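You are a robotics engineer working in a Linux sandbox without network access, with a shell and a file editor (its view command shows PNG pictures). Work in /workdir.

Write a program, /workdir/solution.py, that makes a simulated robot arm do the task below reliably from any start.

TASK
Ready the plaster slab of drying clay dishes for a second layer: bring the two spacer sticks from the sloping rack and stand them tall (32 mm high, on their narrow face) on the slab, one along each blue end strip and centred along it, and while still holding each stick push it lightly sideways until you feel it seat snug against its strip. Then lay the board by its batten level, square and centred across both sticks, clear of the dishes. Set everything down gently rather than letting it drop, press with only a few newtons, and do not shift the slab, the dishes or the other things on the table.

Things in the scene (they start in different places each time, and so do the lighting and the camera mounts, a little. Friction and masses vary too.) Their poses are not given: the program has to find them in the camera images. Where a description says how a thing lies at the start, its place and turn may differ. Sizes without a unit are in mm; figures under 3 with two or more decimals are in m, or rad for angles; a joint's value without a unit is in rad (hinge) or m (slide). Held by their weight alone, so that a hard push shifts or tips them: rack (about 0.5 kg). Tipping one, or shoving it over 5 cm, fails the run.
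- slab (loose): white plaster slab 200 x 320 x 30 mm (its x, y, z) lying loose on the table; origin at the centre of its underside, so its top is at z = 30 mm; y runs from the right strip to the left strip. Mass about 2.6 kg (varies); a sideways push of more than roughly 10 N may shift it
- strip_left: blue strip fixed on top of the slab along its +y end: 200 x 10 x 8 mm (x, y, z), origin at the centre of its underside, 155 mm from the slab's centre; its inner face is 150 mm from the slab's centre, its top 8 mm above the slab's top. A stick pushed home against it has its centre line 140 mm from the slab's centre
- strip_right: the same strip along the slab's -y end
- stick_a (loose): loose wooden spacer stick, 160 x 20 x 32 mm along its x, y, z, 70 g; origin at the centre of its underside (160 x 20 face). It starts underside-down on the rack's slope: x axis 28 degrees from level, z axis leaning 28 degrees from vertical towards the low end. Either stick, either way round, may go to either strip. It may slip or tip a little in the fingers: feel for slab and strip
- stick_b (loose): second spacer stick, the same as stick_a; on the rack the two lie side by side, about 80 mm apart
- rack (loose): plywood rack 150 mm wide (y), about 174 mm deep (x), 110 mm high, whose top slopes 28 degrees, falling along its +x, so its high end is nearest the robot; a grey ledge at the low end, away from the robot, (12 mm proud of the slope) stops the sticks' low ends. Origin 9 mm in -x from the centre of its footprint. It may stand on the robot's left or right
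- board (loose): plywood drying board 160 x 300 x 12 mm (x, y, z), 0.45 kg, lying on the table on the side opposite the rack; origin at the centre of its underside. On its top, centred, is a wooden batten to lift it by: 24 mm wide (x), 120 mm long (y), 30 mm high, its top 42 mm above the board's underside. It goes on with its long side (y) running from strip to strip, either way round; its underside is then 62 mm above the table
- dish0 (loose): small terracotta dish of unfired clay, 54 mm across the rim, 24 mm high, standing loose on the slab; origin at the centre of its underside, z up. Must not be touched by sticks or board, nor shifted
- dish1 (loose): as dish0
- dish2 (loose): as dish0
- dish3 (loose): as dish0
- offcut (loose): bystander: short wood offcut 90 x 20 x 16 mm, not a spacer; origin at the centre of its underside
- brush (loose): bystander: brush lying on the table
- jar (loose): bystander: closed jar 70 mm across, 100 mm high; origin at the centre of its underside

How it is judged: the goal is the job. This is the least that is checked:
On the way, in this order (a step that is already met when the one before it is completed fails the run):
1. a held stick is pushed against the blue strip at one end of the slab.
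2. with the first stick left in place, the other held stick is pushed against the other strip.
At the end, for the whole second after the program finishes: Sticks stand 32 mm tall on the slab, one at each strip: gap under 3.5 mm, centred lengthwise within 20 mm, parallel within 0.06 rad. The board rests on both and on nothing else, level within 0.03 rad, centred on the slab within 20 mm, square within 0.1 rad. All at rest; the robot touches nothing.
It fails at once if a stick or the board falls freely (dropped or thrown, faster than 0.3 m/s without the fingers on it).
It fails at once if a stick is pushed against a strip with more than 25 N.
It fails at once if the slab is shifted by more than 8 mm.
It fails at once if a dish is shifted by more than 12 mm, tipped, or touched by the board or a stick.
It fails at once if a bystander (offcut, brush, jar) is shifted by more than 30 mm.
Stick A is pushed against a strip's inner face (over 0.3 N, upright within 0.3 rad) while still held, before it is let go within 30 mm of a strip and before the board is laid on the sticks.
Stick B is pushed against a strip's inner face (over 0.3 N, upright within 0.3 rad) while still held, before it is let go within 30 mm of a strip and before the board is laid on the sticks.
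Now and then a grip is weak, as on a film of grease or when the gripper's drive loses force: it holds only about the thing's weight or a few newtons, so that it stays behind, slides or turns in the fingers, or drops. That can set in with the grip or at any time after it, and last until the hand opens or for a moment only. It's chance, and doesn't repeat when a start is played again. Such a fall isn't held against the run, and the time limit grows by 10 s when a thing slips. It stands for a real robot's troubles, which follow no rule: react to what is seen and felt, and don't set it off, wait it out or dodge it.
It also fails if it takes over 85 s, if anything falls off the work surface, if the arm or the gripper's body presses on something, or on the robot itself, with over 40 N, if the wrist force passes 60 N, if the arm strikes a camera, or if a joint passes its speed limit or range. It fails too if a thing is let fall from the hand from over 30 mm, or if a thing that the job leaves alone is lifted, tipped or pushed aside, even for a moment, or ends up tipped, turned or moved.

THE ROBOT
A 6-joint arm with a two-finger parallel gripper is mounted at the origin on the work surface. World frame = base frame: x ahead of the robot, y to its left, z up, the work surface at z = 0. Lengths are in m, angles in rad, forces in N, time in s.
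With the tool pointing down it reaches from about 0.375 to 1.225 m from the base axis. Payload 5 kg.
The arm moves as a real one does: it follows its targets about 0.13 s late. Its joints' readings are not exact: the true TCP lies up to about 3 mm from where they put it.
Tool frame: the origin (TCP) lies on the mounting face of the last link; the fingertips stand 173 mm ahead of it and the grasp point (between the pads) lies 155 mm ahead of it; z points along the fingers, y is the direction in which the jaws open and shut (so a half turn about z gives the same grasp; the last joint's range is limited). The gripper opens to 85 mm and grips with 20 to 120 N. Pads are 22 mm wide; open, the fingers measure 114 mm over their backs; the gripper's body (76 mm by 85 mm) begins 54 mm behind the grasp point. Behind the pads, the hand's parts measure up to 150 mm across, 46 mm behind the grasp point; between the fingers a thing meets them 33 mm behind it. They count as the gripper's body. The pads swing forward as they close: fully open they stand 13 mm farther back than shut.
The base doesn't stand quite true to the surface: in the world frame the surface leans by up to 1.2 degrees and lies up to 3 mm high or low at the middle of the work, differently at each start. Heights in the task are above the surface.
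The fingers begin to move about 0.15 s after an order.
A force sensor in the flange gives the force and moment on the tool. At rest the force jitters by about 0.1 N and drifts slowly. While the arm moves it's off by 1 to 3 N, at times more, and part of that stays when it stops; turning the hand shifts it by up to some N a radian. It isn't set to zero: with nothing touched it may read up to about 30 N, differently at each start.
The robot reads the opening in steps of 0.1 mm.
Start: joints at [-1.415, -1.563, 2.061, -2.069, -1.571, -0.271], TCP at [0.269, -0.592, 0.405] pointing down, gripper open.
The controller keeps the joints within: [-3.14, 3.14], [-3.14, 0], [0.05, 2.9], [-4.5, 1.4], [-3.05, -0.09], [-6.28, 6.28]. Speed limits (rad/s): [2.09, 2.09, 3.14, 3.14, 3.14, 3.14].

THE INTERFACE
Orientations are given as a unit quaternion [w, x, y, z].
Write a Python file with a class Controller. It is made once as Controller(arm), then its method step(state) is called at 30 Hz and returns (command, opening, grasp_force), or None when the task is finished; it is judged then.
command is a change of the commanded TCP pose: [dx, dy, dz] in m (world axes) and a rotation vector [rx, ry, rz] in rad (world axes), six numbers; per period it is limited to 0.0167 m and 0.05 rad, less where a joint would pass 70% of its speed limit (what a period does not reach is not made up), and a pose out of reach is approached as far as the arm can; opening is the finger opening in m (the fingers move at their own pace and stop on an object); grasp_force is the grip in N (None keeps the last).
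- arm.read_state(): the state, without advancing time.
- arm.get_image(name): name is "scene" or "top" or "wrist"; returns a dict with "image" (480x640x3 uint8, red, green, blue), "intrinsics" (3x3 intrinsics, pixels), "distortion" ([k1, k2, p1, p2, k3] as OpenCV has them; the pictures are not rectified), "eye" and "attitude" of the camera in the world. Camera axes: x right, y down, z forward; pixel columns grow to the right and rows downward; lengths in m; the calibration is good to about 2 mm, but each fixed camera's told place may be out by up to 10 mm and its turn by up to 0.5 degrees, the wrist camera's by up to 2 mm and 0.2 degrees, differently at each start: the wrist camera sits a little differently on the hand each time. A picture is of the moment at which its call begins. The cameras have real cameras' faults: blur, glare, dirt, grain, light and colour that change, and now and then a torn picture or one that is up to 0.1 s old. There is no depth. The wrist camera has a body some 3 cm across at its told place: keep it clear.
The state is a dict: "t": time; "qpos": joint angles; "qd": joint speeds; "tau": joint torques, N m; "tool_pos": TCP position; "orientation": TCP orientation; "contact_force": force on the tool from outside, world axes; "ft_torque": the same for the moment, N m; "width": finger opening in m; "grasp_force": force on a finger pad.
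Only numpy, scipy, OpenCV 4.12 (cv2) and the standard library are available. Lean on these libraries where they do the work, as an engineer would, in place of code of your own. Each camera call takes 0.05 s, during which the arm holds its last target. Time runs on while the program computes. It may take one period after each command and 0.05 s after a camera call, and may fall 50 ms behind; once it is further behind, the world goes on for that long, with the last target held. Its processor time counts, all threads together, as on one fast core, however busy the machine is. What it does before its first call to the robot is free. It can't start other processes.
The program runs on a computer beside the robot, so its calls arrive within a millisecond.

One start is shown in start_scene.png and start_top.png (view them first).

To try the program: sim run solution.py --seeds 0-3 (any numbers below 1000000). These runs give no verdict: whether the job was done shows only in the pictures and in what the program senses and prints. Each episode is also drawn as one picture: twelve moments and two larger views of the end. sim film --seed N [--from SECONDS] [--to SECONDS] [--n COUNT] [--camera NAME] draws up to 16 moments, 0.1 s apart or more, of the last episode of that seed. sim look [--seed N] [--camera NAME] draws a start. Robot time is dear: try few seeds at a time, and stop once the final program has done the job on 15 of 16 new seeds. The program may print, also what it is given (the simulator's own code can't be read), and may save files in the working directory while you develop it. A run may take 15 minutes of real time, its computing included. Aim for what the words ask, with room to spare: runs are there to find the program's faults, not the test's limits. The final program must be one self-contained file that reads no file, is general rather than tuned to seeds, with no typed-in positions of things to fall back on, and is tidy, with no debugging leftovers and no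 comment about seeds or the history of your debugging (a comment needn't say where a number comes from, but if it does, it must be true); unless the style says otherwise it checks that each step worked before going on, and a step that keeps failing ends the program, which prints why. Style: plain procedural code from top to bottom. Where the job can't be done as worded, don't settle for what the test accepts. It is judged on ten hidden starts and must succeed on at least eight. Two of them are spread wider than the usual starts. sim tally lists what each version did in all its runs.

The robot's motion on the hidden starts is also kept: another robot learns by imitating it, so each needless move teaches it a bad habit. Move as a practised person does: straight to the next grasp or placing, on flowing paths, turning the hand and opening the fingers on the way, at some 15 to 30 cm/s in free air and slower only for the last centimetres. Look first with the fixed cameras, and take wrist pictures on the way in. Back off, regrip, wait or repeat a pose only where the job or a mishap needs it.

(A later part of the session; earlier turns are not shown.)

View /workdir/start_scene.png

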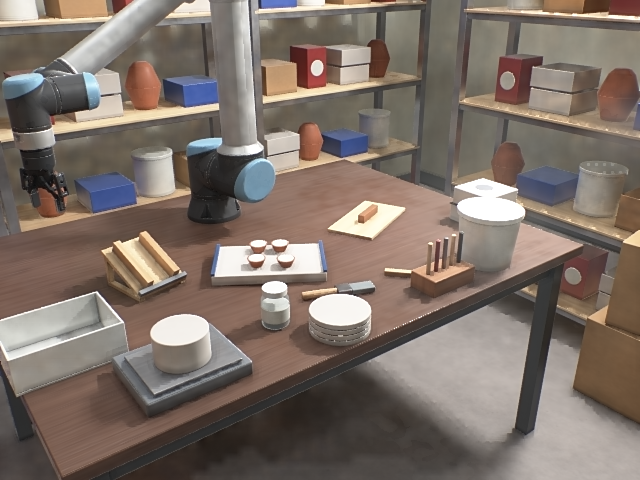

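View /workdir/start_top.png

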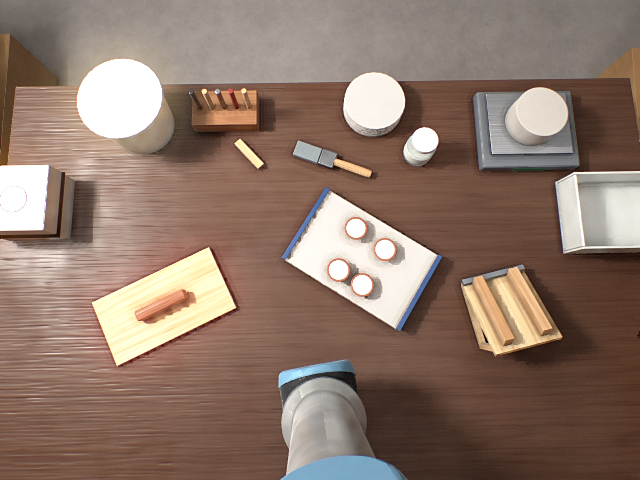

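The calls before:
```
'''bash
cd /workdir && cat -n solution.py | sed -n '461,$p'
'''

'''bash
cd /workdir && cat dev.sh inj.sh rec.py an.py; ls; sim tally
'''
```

```text
   461	
   462	def retreat(robot, shift):
   463	    """Move away in a straight line; returns in time for the next stroke to round the corner."""
   464	    yield from run_until(robot, stroke(robot, frame(shift) @ robot.goal, LIFT) + 0.05)
   465	
   466	
   467	def come_in(robot, goal, speed=CLOSE):
   468	    """The last centimetres.  On touching something early, step off it and return False."""
   469	    inward = goal[:3, 3] - robot.goal[:3, 3]
   470	    inward /= norm(inward) + 1e-9
   471	    stroke(robot, goal, speed)
   472	    end = at_rest_by(robot)
   473	    while robot.clock < end - DT / 2:
   474	        yield from tick(robot)
   475	        if (np.median(robot.wrenches[-12:-2], axis=0) - robot.wrenches[-1])[:3] @ inward > 4.5:
   476	            hold_at(robot, frame(-0.004 * inward) @ hand_pose(robot))
   477	            yield from run_until(robot, robot.clock + 0.3)
   478	            return False
   479	    return True
   480	
   481	
   482	def approach(robot, goal, back, look=None, turn_after=0.0):
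   483	    """Travel to goal + back, and come in from there to within 3 cm of the goal, looking on the way.
   484	
   485	    look() takes a wrist picture and returns the goal as it is seen there, or None.
   486	    The goal is returned once two pictures agree on it.
   487	    """
   488	    corner = stroke(robot, frame(back) @ goal, FAST, turn_after=turn_after)
   489	    yield from run_until(robot, corner)
   490	    gate = stroke(robot, frame(0.03 * np.array(back) / norm(back)) @ goal, APPROACH)
   491	    if look is None:
   492	        yield from run_until(robot, gate)
   493	        return goal
   494	    yield from run_until(robot, min(corner + 0.45, gate - 0.15))
   495	    sightings = []
   496	    for _ in range(4):
   497	        seen = look()
   498	        if seen is not None:
   499	            stroke(robot, seen @ inv(goal) @ robot.goal, FAST, ramp=0.35)
   500	            goal = seen
   501	            if any(norm(difference(seen, other) * (1, 1, 1, 0.1, 0.1, 0.1)) < 0.0035 for other in sightings):
   502	                yield from run_until(robot, gate)
   503	                return goal
   504	            sightings.append(seen)
   505	        yield from run_until(robot, robot.clock + 4 * DT)
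   506	    raise Mishap("the wrist pictures do not agree")
   507	
   508	
   509	def easiest(robot, poses, grasp):
   510	    """Of equivalent poses, the one for which the hand turns least and stays well within reach."""
   511	    def effort(pose):
   512	        flange = pose @ grasp @ inv(TOOL_TO_HAND)
   513	        return norm(difference(robot.goal, flange)[3:]) + 20 * max(0.45 - norm(flange[:2, 3]), 0)
   514	    return min(poses, key=effort)
   515	
   516	
   517	def either_way(pose):
   518	    return pose, pose @ HALF_TURN
   519	
   520	
   521	# ---------------------------------------------------------------- gripping
   522	
   523	def close_fingers(robot, width):
   524	    """Close on something that should be this wide."""
   525	    robot.opening = 0.0
   526	    widths = []
   527	    while len(widths) < 9 or widths[-3] - widths[-1] > 5e-4:
   528	        yield from tick(robot)
   529	        widths.append(robot.state["width"])
   530	    robot.held_width = widths[-1]
   531	    if abs(robot.held_width - width) > 0.005:
   532	        yield from let_go(robot)
   533	        raise Mishap(f"the fingers closed to {1000 * widths[-1]:.0f} mm, not {1000 * width:.0f} mm")
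   534	
   535	
   536	def let_go(robot):
   537	    width = robot.state["width"]
   538	    robot.opening, robot.held = width + 0.015, None
   539	    for _ in range(45):
   540	        yield from tick(robot)
   541	        if robot.state["width"] > width + 0.002:
   542	            return
   543	    raise Failure("the fingers do not open")
   544	
   545	
   546	def lift(robot, height):
   547	    """Lift what is held; if the grip gives way in the first centimetre, stop and return False."""
   548	    start = robot.goal[2, 3]
   549	    corner = stroke(robot, raised(robot.goal, height), LIFT) + 0.05
   550	    while robot.clock < corner - DT / 2:
   551	        if robot.state["grasp_force"] < 0.3 * robot.grip and hand_pose(robot)[2, 3] < start + 0.01:
   552	            brake(robot, 0.1)
   553	            yield from run_until(robot, robot.clock + 0.35)
   554	            return False
   555	        yield from tick(robot)
   556	    return True
   557	
   558	
   559	def pick_up(robot, pose, grasp, width, height, look=None, cramped=False):
   560	    """Grasp the thing at pose and lift it.  look() returns its pose in a wrist picture, or None."""
   561	    def look_for_goal():
   562	        seen = look()
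   563	        return None if seen is None else seen @ grasp
   564	
   565	    robot.opening = width + CRAMPED_PLAY if cramped else OPENING
   566	    goal = pose @ grasp
   567	    goal = yield from approach(robot, goal, -0.125 * goal[:3, 2], look_for_goal if look else None)
   568	    if not (yield from come_in(robot, goal, WARY if cramped else CLOSE)):
   569	        raise Mishap("the fingers ran into something")
   570	    for _ in range(3):
   571	        yield from close_fingers(robot, width)
   572	        robot.held = inv(grasp)
   573	        if (yield from lift(robot, height)):
   574	            return
   575	        print(f"{robot.state['t']:.1f} s: the grip went weak; gripping again")
   576	        yield from come_in(robot, goal)
   577	        yield from let_go(robot)
   578	    raise Mishap("the grip stays weak")
   579	
   580	
   581	# ---------------------------------------------------------------- feeling
   582	# Contact is stiff and the arm follows late, so the last millimetres are crept, and on a
   583	# touch the command steps back by what the arm has yet to do.
   584	
   585	CREEP = 0.003                                # m/s
   586	MOMENT_POINT = np.array([0, 0, -0.275])      # the point of the hand about which the sensor gives the moment
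   587	
   588	
   589	def felt(robot, zero, samples=1):
   590	    """Force and moment on the held thing, in its own axes and about its origin."""
   591	    wrench = np.mean(robot.wrenches[-samples:], axis=0) - zero
   592	    hand = hand_pose(robot)
   593	    pose = hand @ robot.held
   594	    moment = wrench[3:] - np.cross(pose[:3, 3] - apply(hand, MOMENT_POINT), wrench[:3])
   595	    return wrench[:3] @ pose[:3, :3], moment @ pose[:3, :3]
   596	
   597	
   598	def nudge(robot, velocity, spin=(0, 0, 0)):
   599	    """Move the held thing for one period, in its own axes."""
   600	    step = frame(DT * np.array(velocity), DT * np.array(spin))
   601	    hold_at(robot, robot.goal @ robot.held @ step @ inv(robot.held))
   602	    yield from tick(robot)
   603	
   604	
   605	def pressing_speed(force, wanted):
   606	    """Speed at which to move in, so that the force comes to the wanted one."""
   607	    return np.clip(0.0006 * (wanted - force), -0.005, 0.002)
   608	
   609	
   610	def touch_down(robot, depth=0.018):
   611	    """Lower the held thing until it touches; returns the sensor's reading in free air."""
   612	    calm = len(robot.wrenches) - 3
   613	    for _ in range(5):
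   614	        yield from nudge(robot, (0, 0, -CREEP))
   615	    for _ in range(int(depth / CREEP / DT)):
   616	        zero = np.median(robot.wrenches[max(calm, len(robot.wrenches) - 24):-2], axis=0)
   617	        if felt(robot, zero)[0][2] > 1.2:
   618	            yield from nudge(robot, (0, 0, 0.6 * CREEP * LAG / DT))
   619	            return zero
   620	        yield from nudge(robot, (0, 0, -CREEP))
   621	    raise Mishap("nothing was felt under it")
   622	
   623	
   624	def lie_flat(robot, zero, half_size, load):
   625	    """Pivot the held thing about whichever edge touches, until the load is borne near its middle."""
   626	    flat = 0
   627	    for count in range(int(6 / DT)):
   628	        force, moment = felt(robot, zero, 2)
   629	        centre = np.array([-moment[1], moment[0]]) / max(force[2], 1.5) / half_size
   630	        flat = flat + 1 if force[2] > 0.65 * load and abs(centre).max() < 0.6 else 0
   631	        if flat == 3:
   632	            return
   633	        most = 0.0014 if count * DT < 1.5 else CREEP
   634	        pivot = most * np.sign(centre) * np.clip((abs(centre) - 0.3) / 0.5, 0, 1)
   635	        down = min(abs(pivot).sum() + pressing_speed(force[2], load), most * max(1, load / 4))
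   636	        yield from nudge(robot, (0, 0, -down), (pivot[1] / half_size[1], -pivot[0] / half_size[0], 0))
   637	    raise Mishap("it does not lie flat")
   638	
   639	
   640	def push_home(robot, zero, side):
   641	    """Slide the held stick over the slab, along its own +y or -y, until it lies snug against the strip."""
   642	    def pried_open():   # a weak grip gives way before much force shows
   643	        return robot.state["width"] > robot.held_width + 0.002
   644	
   645	    for _ in range(int(0.012 / CREEP / DT)):
   646	        force, _ = felt(robot, zero)
   647	        if -side * force[1] > 1.3 + 0.7 * max(force[2], 0) or pried_open():
   648	            break
   649	        yield from nudge(robot, (0, side * CREEP, -pressing_speed(force[2], 1.0)))
   650	    else:
   651	        raise Mishap("the strip was not felt")
   652	    yield from nudge(robot, (0, -side * 0.6 * CREEP * LAG / DT, 0))
   653	    snug = 0
   654	    for _ in range(int(3 / DT)):
   655	        force, moment = felt(robot, zero)
   656	        push = -side * force[1]
   657	        snug += (push > 2.2 and abs(moment[2]) < 0.05 * push) or pried_open()
   658	        if snug == 7:
   659	            return
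   660	        yield from nudge(robot, (0, side * pressing_speed(push, 3.5), -pressing_speed(force[2], 1.0)),
   661	                         (0, 0, np.clip(0.1 * moment[2], -0.02, 0.02)))
   662	    raise Mishap("it does not seat against the strip")
   663	
   664	
   665	# ---------------------------------------------------------------- looking from the wrist
   666	
   667	def see_stick_on_rack(robot, world, stick):
   668	    view = take_picture(robot, "wrist")
   669	    racked = [STICK.boxes + np.array([0, other.slot, 0])[:, None] for other in world.sticks if other.slot is not None]
   670	    loaded = SimpleNamespace(boxes=np.concatenate([RACK.boxes, *racked]), edges=RACK.edges)
   671	    rack, quality = locate(view, loaded, world.rack)
   672	    if quality < 0.55:
   673	        return None
   674	    world.rack = rack
   675	    end, quality = fit(view, STICK_END, rack @ frame((0, stick.slot, 0)), (0.001, 0.004, 3e-4, 1e-3, 1e-3, 1e-3))
   676	    if quality > 0.65:
   677	        stick.slot = apply(inv(rack), end[:3, 3])[1]
   678	    elif stick.disturbed:
   679	        return None
   680	    stick.pose = rack @ frame((0, stick.slot, 0))
   681	    return stick.pose
   682	
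   683	
   684	def see_board(robot, board):
   685	    pose, quality = locate(take_picture(robot, "wrist"), BOARD, board.pose)
   686	    if quality < 0.45:
   687	        return None
   688	    board.pose = pose
   689	    return pose
   690	
   691	
   692	def see_fallen_stick(robot, stick, pitches=(0,)):
   693	    view = take_picture(robot, "wrist")
   694	    pose, quality = max((fit(view, stick.model, stick.pose @ frame(turn=(0, pitch, 0)),
   695	                             (0.01, 0.005, 0.007, 0.015, 0.05, 0.02)) for pitch in pitches),
   696	                        key=lambda result: result[1])
   697	    if quality < 0.5:
   698	        return None
   699	    stick.pose = pose
   700	    return pose
   701	
   702	
   703	def see_in_hand(robot, view, model):
   704	    """Update the held thing's pose in the hand if the picture shows that it has slid or turned."""
   705	    expected = view.hand @ robot.held
   706	    _, unmoved = fit(view, model, expected, (0.002, 0.001, 0.001, 0.003, 0.01, 0.004))
   707	    if unmoved > 0.7:
   708	        return
   709	    pitches = (0,) if unmoved > 0.45 else (0, -0.25, 0.25, -0.5, 0.5)
   710	    pose, quality = max((fit(view, model, view.hand @ frame(turn=(0, pitch, 0)) @ robot.held,
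   711	                             (0.006, 0.001, 0.005, 0.003, 0.07, 0.004)) for pitch in pitches),
   712	                        key=lambda result: result[1])
   713	    if quality > max(0.55, unmoved + 0.2):
   714	        print(f"{robot.state['t']:.1f} s: it has moved in the fingers")
   715	        depth = robot.held[2, 3]
   716	        robot.held = inv(view.hand) @ pose
   717	        robot.held[2, 3] = max(robot.held[2, 3], depth)   # its weight can only have drawn it outwards
   718	
   719	
   720	def see_seat(robot, world, hover):
   721	    """The hand's pose for holding the stick at hover, which is in the slab's frame."""
   722	    view = take_picture(robot, "wrist")
   723	    see_in_hand(robot, view, STICK)
   724	    blank_out(view, STICK.boxes + (-0.0015, 0.0015), view.hand @ robot.held)
   725	    slab, quality = locate(view, SLAB, world.slab)
   726	    x = visible_edges(view, SLAB, slab)["point"][:, 0]
   727	    if min((x > 0.099).sum(), (x < -0.099).sum()) < 5:   # its height shows only when both long edges do
   728	        slab, quality = fit(view, SLAB, world.slab, (0.012, 0.012, 1e-4, 1e-3, 1e-3, 0.025))
   729	    if quality < 0.5:
   730	        return None
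   731	    world.slab = slab
   732	    return slab @ hover @ inv(robot.held)
   733	
   734	
   735	def see_held_board(robot, hover):
   736	    see_in_hand(robot, take_picture(robot, "wrist"), BOARD)
   737	    return hover @ inv(robot.held)
   738	
   739	
   740	def confirm(robot, model, wanted, tolerance):
   741	    """Check that a thing which has been let go lies as wanted, within a tolerance in x, y and yaw."""
   742	    for _ in range(3):
   743	        pose, quality = fit(take_picture(robot, "wrist"), model, wanted, (0.005, 0.003, 0.003, 0.005, 0.005, 0.01))
   744	        error = difference(np.eye(4), inv(wanted) @ pose)[[0, 1, 5]]
   745	        if quality > 0.4 and (abs(error) < tolerance).all():
   746	            return
   747	        yield from run_until(robot, robot.clock + 0.2)
   748	    raise Mishap("it is not seen where it was put")
   749	
   750	
   751	# ---------------------------------------------------------------- after a mishap
   752	
   753	def hover_over(robot, pose, height):
   754	    """Stop with the hand pointing down at this height over a pose, heading along it."""
   755	    robot.opening = OPENING
   756	    heading = np.arctan2(pose[1, 0], pose[0, 0])
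   757	    stroke(robot, frame((*pose[:2, 3], height), (0, 0, heading)) @ DOWN, LIFT, turn_after=0.2)
   758	    yield from run_until(robot, at_rest_by(robot) + LAG)
   759	
   760	
   761	def best_match(view, shapes, surfaces, allowed):
   762	    """The model and pose that fit the picture best, of shapes (model, outline) lying on one of the surfaces."""
   763	    guesses = [(score, model, guess) for (model, points), surface in itertools.product(shapes, surfaces)
   764	               for guess, score in search_below(view, points, surface) if allowed(guess)]
   765	    matches = []
   766	    for score, model, guess in sorted(guesses, key=lambda entry: -entry[0])[:12]:
   767	        pose, quality = fit(view, model, guess, (0.005, 0.004, 0.004, 0.02, 0.04, 0.03))
   768	        if quality > 0.5 and score > 0.15 and allowed(pose):
   769	            matches.append((quality + score, model, pose))
   770	    if not matches:
   771	        raise Mishap("it is not to be seen")
   772	    return max(matches, key=lambda entry: entry[0])[1:]
   773	
   774	
   775	def find_stick(robot, world, stick):
   776	    """Look for a lost stick from above; leave it standing tall, with its pose known."""
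   777	    yield from hover_over(robot, robot.goal, 0.33)
   778	    shapes = [(model, outline(80, half_width, height, height, 10, 2, channel))
   779	              for model, half_width, height in ((STICK, 10, 32), (FLAT_STICK, 16, 20))
   780	              for channel in ("light", "yellow")]
   781	    surfaces = (world.slab, raised(world.slab, SLAB_TOP), world.rack, raised(world.board.pose, BOARD_TOP))
   782	    other = next(other for other in world.sticks if other is not stick)
   783	    stick.model, pose = best_match(take_picture(robot, "wrist"), shapes, surfaces,
   784	                                   lambda pose: norm((inv(other.pose) @ pose)[:2, 3] * (0.15, 1)) > 0.018)
   785	    stick.pose, stick.slot = easiest(robot, either_way(pose), DOWN), None
   786	
   787	    yield from hover_over(robot, stick.pose, stick.pose[2, 3] + 0.18)
   788	    if see_fallen_stick(robot, stick, pitches=(0, -0.2, 0.2)) is None:
   789	        raise Mishap("it is not to be seen")
   790	    if stick.model is FLAT_STICK:
   791	        yield from stand_up(robot, world, stick)
   792	
   793	
   794	def find_board(robot, world):
   795	    yield from hover_over(robot, robot.goal, 0.33)
   796	    surfaces = (world.slab, raised(world.slab, SLAB_TOP + STICK_HEIGHT))
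   797	    _, world.board.pose = best_match(take_picture(robot, "wrist"), [(BOARD, BOARD_OUTLINE)], surfaces, lambda _: True)
   798	
   799	
   800	def free_grasp(world, stick, grasp, width):
   801	    """The grasp, moved along a fallen stick to a place that has room for the fingers and has not failed."""
   802	    inner = (width + CRAMPED_PLAY) / 2
   803	    fingers = np.array([(x, side * (inner + out), z) for x in (-0.011, 0, 0.011) for side in (-1, 1)
   804	                        for out, z in ((0, 0.017), (0.009, 0.017), (0.005, 0), (0.015, -0.01), (0.03, -0.03))])
   805	    down_to_table = RACK.boxes - [(0, 0), (0, 0), (0.1, 0)]
   806	    obstacles = [(SLAB.boxes, world.slab), (down_to_table, world.rack), (BOARD.boxes, world.board.pose),
   807	                 *((STICK.boxes, other.pose) for other in world.sticks if other is not stick)]
   808	    for shift in (0, -0.02, 0.02, -0.04, 0.04, -0.06, 0.06):
   809	        shifted = frame((shift, 0, 0)) @ grasp
   810	        local = [(boxes, apply(inv(pose) @ stick.pose @ shifted, fingers)[:, None]) for boxes, pose in obstacles]
   811	        blocked = any(((points > boxes[..., 0]) & (points < boxes[..., 1])).all(2).any() for boxes, points in local)
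   812	        spot = (stick.pose @ shifted)[:3, 3]
   813	        if not blocked and all(norm(spot - tried) > 0.03 for tried in stick.tried):
   814	            stick.tried.append(spot)
   815	            return shifted
   816	    raise Failure("a stick has fallen where the fingers have no room")
   817	
   818	
   819	def put_aside(robot, places, half_size):
   820	    """Set the held stick down at the easiest of the places; returns where it stands."""
   821	    goal = raised(easiest(robot, places, inv(robot.held)), 0.01) @ inv(robot.held)
   822	    yield from approach(robot, goal, (0, 0, 0.1))
   823	    yield from come_in(robot, goal)
   824	    zero = yield from touch_down(robot, 0.026)
   825	    if half_size is not None:
   826	        yield from lie_flat(robot, zero, half_size, 3.0)
   827	    pose = hand_pose(robot) @ robot.held
   828	    yield from let_go(robot)
   829	    yield from retreat(robot, -0.11 * robot.goal[:3, 2])
   830	    return pose
   831	
   832	
   833	def stand_up(robot, world, stick):
   834	    """Right a toppled stick.  No one grasp can, so it is stood on its end on the board and regripped."""
   835	    slanted = frame(turn=(0, -np.pi / 4, 0)) @ DOWN
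   836	    flat_grasp, tall_grasp = frame((0, 0, 0.025)) @ slanted, frame((0, 0, 0.028)) @ slanted
   837	    flat_to_end = frame((0.08, 0, 0.01), (0, -np.pi / 2, 0))
   838	    spot = min((world.board.pose @ frame((x, 0, BOARD_TOP), (0, 0, np.pi / 2)) for x in (-0.115, 0.115)),
   839	               key=lambda pose: abs(norm(pose[:2, 3]) - 0.58))
   840	
   841	    stick.pose = easiest(robot, either_way(stick.pose), flat_grasp)
   842	    flat_grasp = free_grasp(world, stick, flat_grasp, 0.032)
   843	    yield from pick_up(robot, stick.pose, flat_grasp, 0.032, 0.15, lambda: see_fallen_stick(robot, stick), cramped=True)
   844	    robot.held = robot.held @ flat_to_end
   845	    end = yield from put_aside(robot, [spot @ frame(turn=(0, 0, k * np.pi / 4)) for k in range(8)], None)
   846	
   847	    middle = end @ inv(flat_to_end) @ frame((0, 0, 0.01))
   848	    tall = easiest(robot, [middle @ frame(turn=(roll, 0, 0)) @ frame((0, 0, -STICK_HEIGHT / 2))
   849	                           for roll in (-np.pi / 2, np.pi / 2)], tall_grasp)
   850	    yield from pick_up(robot, tall, tall_grasp, 0.02, 0.05)
   851	    stick.pose = yield from put_aside(robot, either_way(spot), STICK_FOOT)
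   852	    stick.model = STICK
   853	
   854	
   855	def persist(robot, name, thing, find, pick, place):
   856	    """Pick a thing up and place it.  After a mishap try again, looking for the thing if it is lost."""
   857	    lost = False
   858	    for _ in range(5):
   859	        try:
   860	            if robot.held is None:
   861	                if lost:
   862	                    yield from find()
   863	                yield from pick()
   864	            yield from place()
   865	            return
   866	        except Mishap as mishap:
   867	            reason = f"{name}: {mishap}"
   868	            print(f"{robot.state['t']:.1f} s: {reason}")
   869	            if robot.held is None:
   870	                lost = thing.disturbed or norm((hand_pose(robot) - thing.pose)[:3, 3]) > 0.08
   871	                thing.disturbed = True
   872	    raise Failure(reason)
   873	
   874	
   875	# ---------------------------------------------------------------- the job
   876	
   877	def pick_stick(robot, world, stick):
   878	    robot.grip = STICK_GRIP
   879	    if stick.slot is None:
   880	        stick.pose = easiest(robot, either_way(stick.pose), STICK_GRASP)
   881	        grasp = free_grasp(world, stick, STICK_GRASP, 0.02)
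   882	        yield from pick_up(robot, stick.pose, grasp, 0.02, 0.12, lambda: see_fallen_stick(robot, stick), cramped=True)
   883	    else:
   884	        yield from pick_up(robot, stick.pose, STICK_GRASP, 0.02, 0.075, lambda: see_stick_on_rack(robot, world, stick))
   885	    stick.slot = None
   886	
   887	
   888	def place_stick(robot, world, stick):
   889	    world.slab = easiest(robot, either_way(world.slab), STICK_GRASP)
   890	    side = np.sign(apply(inv(world.slab), stick.strip)[1])
   891	    seat = frame((0, side * SEAT_Y, SLAB_TOP))
   892	    hover = frame((0, -side * 0.004, 0.005)) @ seat
   893	    back = world.slab[:3, :3] @ (0.018, -side * 0.024, 0.125)   # shows the strip and both long edges
   894	    goal = yield from approach(robot, world.slab @ hover @ inv(robot.held), back, lambda: see_seat(robot, world, hover))
   895	    yield from come_in(robot, goal)
   896	    zero = yield from touch_down(robot)
   897	    yield from lie_flat(robot, zero, STICK_FOOT, 3.0)
   898	    yield from push_home(robot, zero, side)
   899	
   900	    # The felt height is wrong if the stick has slid in the fingers; the pictures bound it.
   901	    stick.pose = hand_pose(robot) @ robot.held
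   902	    print("seated", robot.state["t"], apply(inv(world.slab), stick.pose[:3, 3]).round(4), difference(world.slab, stick.pose)[3:].round(3))
   903	    seen_height = (world.slab @ seat)[2, 3]
   904	    stick.pose[2, 3] = np.clip(stick.pose[2, 3], seen_height - 0.002, seen_height + 0.003)
   905	    yield from let_go(robot)
   906	    yield from retreat(robot, (0, 0, 0.085))
   907	    yield from confirm(robot, STICK, world.slab @ seat, (0.015, 0.003, 0.03))
   908	
   909	
   910	def board_place(world):
   911	    """Where the board is to lie: across the tops of the two sticks."""
   912	    first, second = (stick.pose[:3, 3] for stick in world.sticks)
   913	    span = first - second
   914	    return (frame((first + second) / 2 + (0, 0, STICK_HEIGHT), (0, 0, np.arctan2(span[1], span[0])))
   915	            @ frame(turn=(0, -np.arcsin(span[2] / norm(span)), 0)))
   916	
   917	
   918	def pick_board(robot, world):
   919	    robot.grip = BOARD_GRIP
   920	    world.board.pose = easiest(robot, either_way(world.board.pose), BOARD_GRASP)
   921	    height = max(0.12 + world.slab[2, 3] - world.board.pose[2, 3], 0.04)   # clears the jar and the sticks
   922	    yield from pick_up(robot, world.board.pose, BOARD_GRASP, 0.024, height, lambda: see_board(robot, world.board))
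   923	
   924	
   925	def place_board(robot, world):
   926	    place = easiest(robot, either_way(board_place(world)), BOARD_GRASP)
   927	    hover = raised(place, 0.0035)
   928	    goal = yield from approach(robot, hover @ inv(robot.held), (0, 0, 0.055), lambda: see_held_board(robot, hover), 0.2)
   929	    yield from come_in(robot, goal)
   930	    zero = yield from touch_down(robot)
   931	    yield from lie_flat(robot, zero, BOARD_FOOT, 6.0)
   932	    world.board.pose = hand_pose(robot) @ robot.held
   933	    print("rests", robot.state["t"], difference(place, world.board.pose).round(4))
   934	    yield from let_go(robot)
   935	    yield from retreat(robot, (0, 0, 0.085))
   936	    yield from run_until(robot, at_rest_by(robot))
   937	    yield from confirm(robot, BOARD, place, (0.012, 0.012, 0.05))
   938	
   939	
   940	def job(robot):
   941	    slab, board, rack = survey(robot)
   942	
   943	    # The stick nearer the slab goes first, to the far strip, so neither passes over the other.
   944	    slot = 0.04 * np.sign(apply(inv(rack), slab[:3, 3])[1])
   945	    strip = -SEAT_Y * np.sign(apply(inv(slab), rack[:3, 3])[1])
   946	    sticks = [SimpleNamespace(model=STICK, pose=rack @ frame((0, sign * slot, 0)), disturbed=False, tried=[],
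   947	                              slot=sign * slot, strip=apply(slab, np.array([0, sign * strip, 0])))
   948	              for sign in (1, -1)]
   949	    world = SimpleNamespace(slab=slab, rack=rack, sticks=sticks,
   950	                            board=SimpleNamespace(model=BOARD, pose=board, disturbed=False))
   951	
   952	    for name, stick in zip(("first stick", "second stick"), sticks):
   953	        yield from persist(robot, name, stick, lambda: find_stick(robot, world, stick),
   954	                           lambda: pick_stick(robot, world, stick), lambda: place_stick(robot, world, stick))
   955	    yield from persist(robot, "board", world.board, lambda: find_board(robot, world),
   956	                       lambda: pick_board(robot, world), lambda: place_board(robot, world))
   957	    print(f"Done at {robot.state['t']:.1f} s")
   958	
   959	
   960	class Controller:
   961	    def __init__(self, arm):
   962	        self.arm = arm
   963	        self.script = None
   964	
   965	    def step(self, state):
   966	        try:
   967	            if self.script is None:
   968	                self.script = job(make_robot(self.arm, state))
   969	                return next(self.script)
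   970	            return self.script.send(state)
   971	        except StopIteration:
   972	            return None
   973	        except Failure as failure:
   974	            print(f"Stopped at {state['t']:.1f} s: {failure}")
   975	            return None
```

```text
#!/bin/bash
cat solution.py $2 rec.py > dev.py; sim run dev.py --seeds $1
#!/bin/bash
# inj.sh seed nth_grasp delay
cat solution.py rec.py > dev_$1.py; cat >> dev_$1.py <<X
_B2 = Controller
class Controller(_B2):
    n = 0; t0 = None; was = False
    def step(s, st):
        c = super().step(st)
        g = st['grasp_force'] > 10
        if g and not s.was:
            s.n += 1
            if s.n == $2: s.t0 = st['t'] + $3
        s.was = g
        if c is not None and s.t0 is not None and s.t0 <= st['t'] < s.t0 + 0.2:
            return c[0], 0.028, c[2]
        return c
X
sim run dev_$1.py --seeds $1

# ---- recorder (appended to the program for development runs only)
import pickle as _pickle, time as _time
_Base = Controller
_path = '/workdir/logs/run_%.4f.pkl' % _time.time(); _file = []
def _put(*item):
    if not _file: _file.append(open(_path, 'wb')); print('log', _path)
    _pickle.dump(item, _file[0]); _file[0].flush()
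class _Arm:
    def __init__(s, arm): s.arm = arm
    def read_state(s): return s.arm.read_state()
    def get_image(s, n):
        st = s.arm.read_state(); im = s.arm.get_image(n); _put('shot', n, st, im); return im
class Controller(_Base):
    def __init__(s, arm): super().__init__(_Arm(arm))
    def step(s, st):
        c = super().step(st); _put('step', st, c); return c
_fit = fit; _take = take_picture; _count = [0]
def take_picture(robot, camera):
    v = _take(robot, camera); v.index = _count[0]; _count[0] += 1; return v
def fit(view, model, guess, sigma, blockers=()):
    r = _fit(view, model, guess, sigma)
    _put('fit', view.index, ([k for k, v in globals().items() if v is model] + ['RACK'])[0], model, guess, sigma, list(blockers), r); return r
import pickle,glob,sys,numpy as np,cv2
import solution as S
from plot import plot
np.set_printoptions(precision=4,suppress=True,linewidth=170)
def load(f=-1):
    if isinstance(f,int): f=sorted(glob.glob('logs/run_*'))[f]
    L={'shot':[],'step':[],'fit':[]}
    with open(f,'rb') as h:
        while True:
            try: it=pickle.load(h)
            except Exception: break
            L[it[0]].append(it[1:])
    return L
def view(L,i):
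    n,st,im=L['shot'][i]
    class A:
        read_state=staticmethod(lambda:st); get_image=staticmethod(lambda n:im)
    return S.take_picture(S.SimpleNamespace(arm=A),n)
def draw(v,im,model,T,bl=(),col=(0,0,255)):
    p=S.facing_edges(v,model,T)['point']; p=p[S.usable_at(v,S.project(v,S.apply(T,p))[None])[0]]
    for u in S.project(v,S.apply(T,p)): cv2.circle(im,tuple(np.rint(u*16).astype(int)),20,col,-1,cv2.LINE_AA,4)
def tile(ims,path,cols=3,f=1):
    ims=list(ims)+[np.zeros_like(ims[0])]*(-len(ims)%cols)
    cv2.imwrite(path,cv2.resize(np.vstack([np.hstack(ims[k:k+cols]) for k in range(0,len(ims),cols)]),None,fx=f,fy=f,interpolation=cv2.INTER_AREA))
def pics(L,idx):
    ims=[]
    for i in idx:
        v=view(L,i); im=v.image[:,:,::-1].astype(np.uint8).copy(); y=15
        cv2.putText(im,f"{i} t={L['shot'][i][1]['t']:.2f}",(5,470),0,.6,(0,255,0),2)
        for k,(j,m,M,g,s,bl,r) in enumerate([f for f in L['fit'] if f[0]==i]):
            draw(v,im,M,r[0],bl,[(0,0,255),(255,0,255),(0,200,0)][k%3]); cv2.putText(im,f'{m} {r[1]:.2f}',(5,y),0,.5,(0,255,0),1); y+=16
        ims.append(im)
    return ims
def forces(L,t0,t1,path='m1.png'):
    st=[s for s,c in L['step'] if t0<=s['t']<=t1]; t=[s['t'] for s in st]; g=lambda k:np.array([s[k] for s in st])
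    p=np.array([(S.quat_frame(s['tool_pos'],s['orientation'])@S.TOOL_TO_HAND)[:3,3] for s in st])
    plot(path,t,[('pos mm',1e3*(p-p[len(p)//2])),('F',g('contact_force')-g('contact_force')[3]),('M',g('ft_torque')-g('ft_torque')[3]),('width mm, grip',np.c_[g('width')*1e3,g('grasp_force')]),('v',np.linalg.norm(np.gradient(p,t,axis=0),axis=1))])

def fits(L):
    for j,m,M,g,s,bl,r in L['fit']:
        st=L['shot'][j][1]; d=S.difference(np.eye(4),np.linalg.inv(g)@r[0])
        print(j,f"{st['t']:.2f} {m:9s} q={r[1]:.2f}",'pos',(r[0][:3,3]*1000).round(1),'d',(d[:3]*1000).round(1),d[3:].round(3))
def wrench(L,t0,t1,lever=0,every=1):
    st=[s for s,c in L['step'] if t0<=s['t']<=t1]; z=np.mean([np.r_[s['contact_force'],s['ft_torque']] for s in st[:5]],0); T0=S.quat_frame(st[0]['tool_pos'],st[0]['orientation'])@S.TOOL_TO_HAND@S.DOWN
    for s in st[::every]:
        T=S.quat_frame(s['tool_pos'],s['orientation'])@S.TOOL_TO_HAND@S.DOWN; w=np.r_[s['contact_force'],s['ft_torque']]-z; F=w[:3]@T[:3,:3]; M=w[3:]@T[:3,:3]-np.cross([0,0,-lever],F)
        d=S.difference(np.eye(4),np.linalg.inv(T0)@T)
        print(f"{s['t']:.2f}",(d*1000).round(2),F.round(1),M.round(2),round(s['grasp_force'],1),round(s['width']*1000,1))
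def contacts(Ls,path='m1.png'):
    out=[]
    for L in Ls:
        st=[s for s,c in L['step']]; w=np.array([s['width'] for s in st]); g=np.array([s['grasp_force'] for s in st])
        rel=[i for i in range(1,len(st)-3) if g[i-1]>10 and g[i]<=10]
        row=[]
        for i in rel[:3]:
            seg=st[max(i-170,0):i+6]; t=[s['t'] for s in seg]; T=[S.quat_frame(s['tool_pos'],s['orientation'])@S.TOOL_TO_HAND@S.DOWN for s in seg]
            F=np.array([s['contact_force'] for s in seg])@T[-1][:3,:3]; P=(np.array([x[:3,3] for x in T])-T[-6][:3,3])@T[-1][:3,:3]
            k=np.argmax(P[:,2]<.003); F-=np.median(F[max(k-8,0):k+1],0)
            plot('tmp.png',t,[('F',F.clip(-9,9)),('p',(P*1000).clip(-8,12))],W=640,H=150); row.append(cv2.imread('tmp.png'))
        if row: out.append(np.hstack(row+[row[0]*0]*(3-len(row))))
    cv2.imwrite(path,np.vstack(out))
def phases(L,n=6,span=110):
    st=[s for s,c in L['step']]; g=np.array([s['grasp_force'] for s in st])
    for i in [i for i in range(1,len(st)-3) if g[i-1]>10 and g[i]<=10]:
        seg=st[i-span:i+5]; T=[S.quat_frame(s['tool_pos'],s['orientation'])@S.TOOL_TO_HAND@S.DOWN for s in seg]; R=T[-1][:3,:3]
        W=np.array([np.r_[s['contact_force']@R,s['ft_torque']@R] for s in seg]); P=(np.array([x[:3,3] for x in T])-T[-6][:3,3])@R
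        k=np.argmax(P[:,2]<.0009); W-=np.median(W[max(k-8,0):k],0); W[:,3:]-=np.cross([0,0,-.307],W[:,:3])
        print('release',round(st[i]['t'],2))
        for j in range(k,len(seg)-4,n): print('   ',(P[j]*1000).round(2),W[j:j+n,:3].mean(0).round(1),W[j:j+n,3:].mean(0).round(3))
def drift(L):
    s0=L['step'][0][0]; T=S.quat_frame(s0['tool_pos'],s0['orientation']); out=[]
    for s,c in L['step']:
        d=S.difference(T,S.quat_frame(s['tool_pos'],s['orientation'])); out.append((s['t'],d,np.abs(s['qd']/S.JOINT_SPEEDS).max(),s['qpos'],c))
        if c is not None: T=S.moved(T,c[0])
    return out
an.py
data
dev.py
dev.sh
dev_10.py
dev_11.py
dev_12.py
dev_5.py
g1.py
inj.sh
logs
m1.png
m2.png
m3.png
pics
plot.py
probe.py
rec.py
res.pkl
solution.py
start_scene.png
start_top.png
t1.py
t2.py
t3.py
t4.py
tmp.png
tour.py
v1.py
versions 1-1: 2 runs
version 2, probe.py: 22 runs, on seeds 2-23; peak wrist force 0 N, highest fall 0 mm, largest shift of a thing to be left alone 0 mm
version 3, tour.py: 2 runs, on seeds 0,5; peak wrist force 2 N, highest fall 0 mm, largest shift of a thing to be left alone 0 mm
version 4, dev.py: 1 runs, on seeds 0; peak wrist force 63 N, highest fall 0 mm, largest shift of a thing to be left alone 8 mm
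version 5, dev.py: 1 runs, on seeds 0; peak wrist force 13 N, highest fall 0 mm, largest shift of a thing to be left alone 0 mm
version 6, dev.py: 1 runs, on seeds 0; peak wrist force 10 N, highest fall 0 mm, largest shift of a thing to be left alone 0 mm
version 7, dev.py: 6 runs, on seeds 1-6; peak wrist force 9 N, highest fall 0 mm, largest shift of a thing to be left alone 0 mm
version 8, dev.py: 4 runs, on seeds 6-9; peak wrist force 12 N, highest fall 0 mm, largest shift of a thing to be left alone 0 mm
version 9, dev_10.py: 1 runs, on seeds 10; peak wrist force 9 N, highest fall 79 mm, largest shift of a thing to be left alone 0 mm
version 10, dev_11.py: 1 runs, on seeds 11; peak wrist force 70 N, highest fall 41 mm, largest shift of a thing to be left alone 1 mm
version 11, dev_5.py: 1 runs, on seeds 5; peak wrist force 4 N, highest fall 76 mm, largest shift of a thing to be left alone 3 mm
version 12, dev_12.py: 1 runs, on seeds 12; peak wrist force 12 N, highest fall 76 mm, largest shift of a thing to be left alone 3 mm
version 13, dev_5.py: 2 runs, on seeds 5; peak wrist force 18 N, highest fall 87 mm, largest shift of a thing to be left alone 0 mm
The program as it stands hasn't run.
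```

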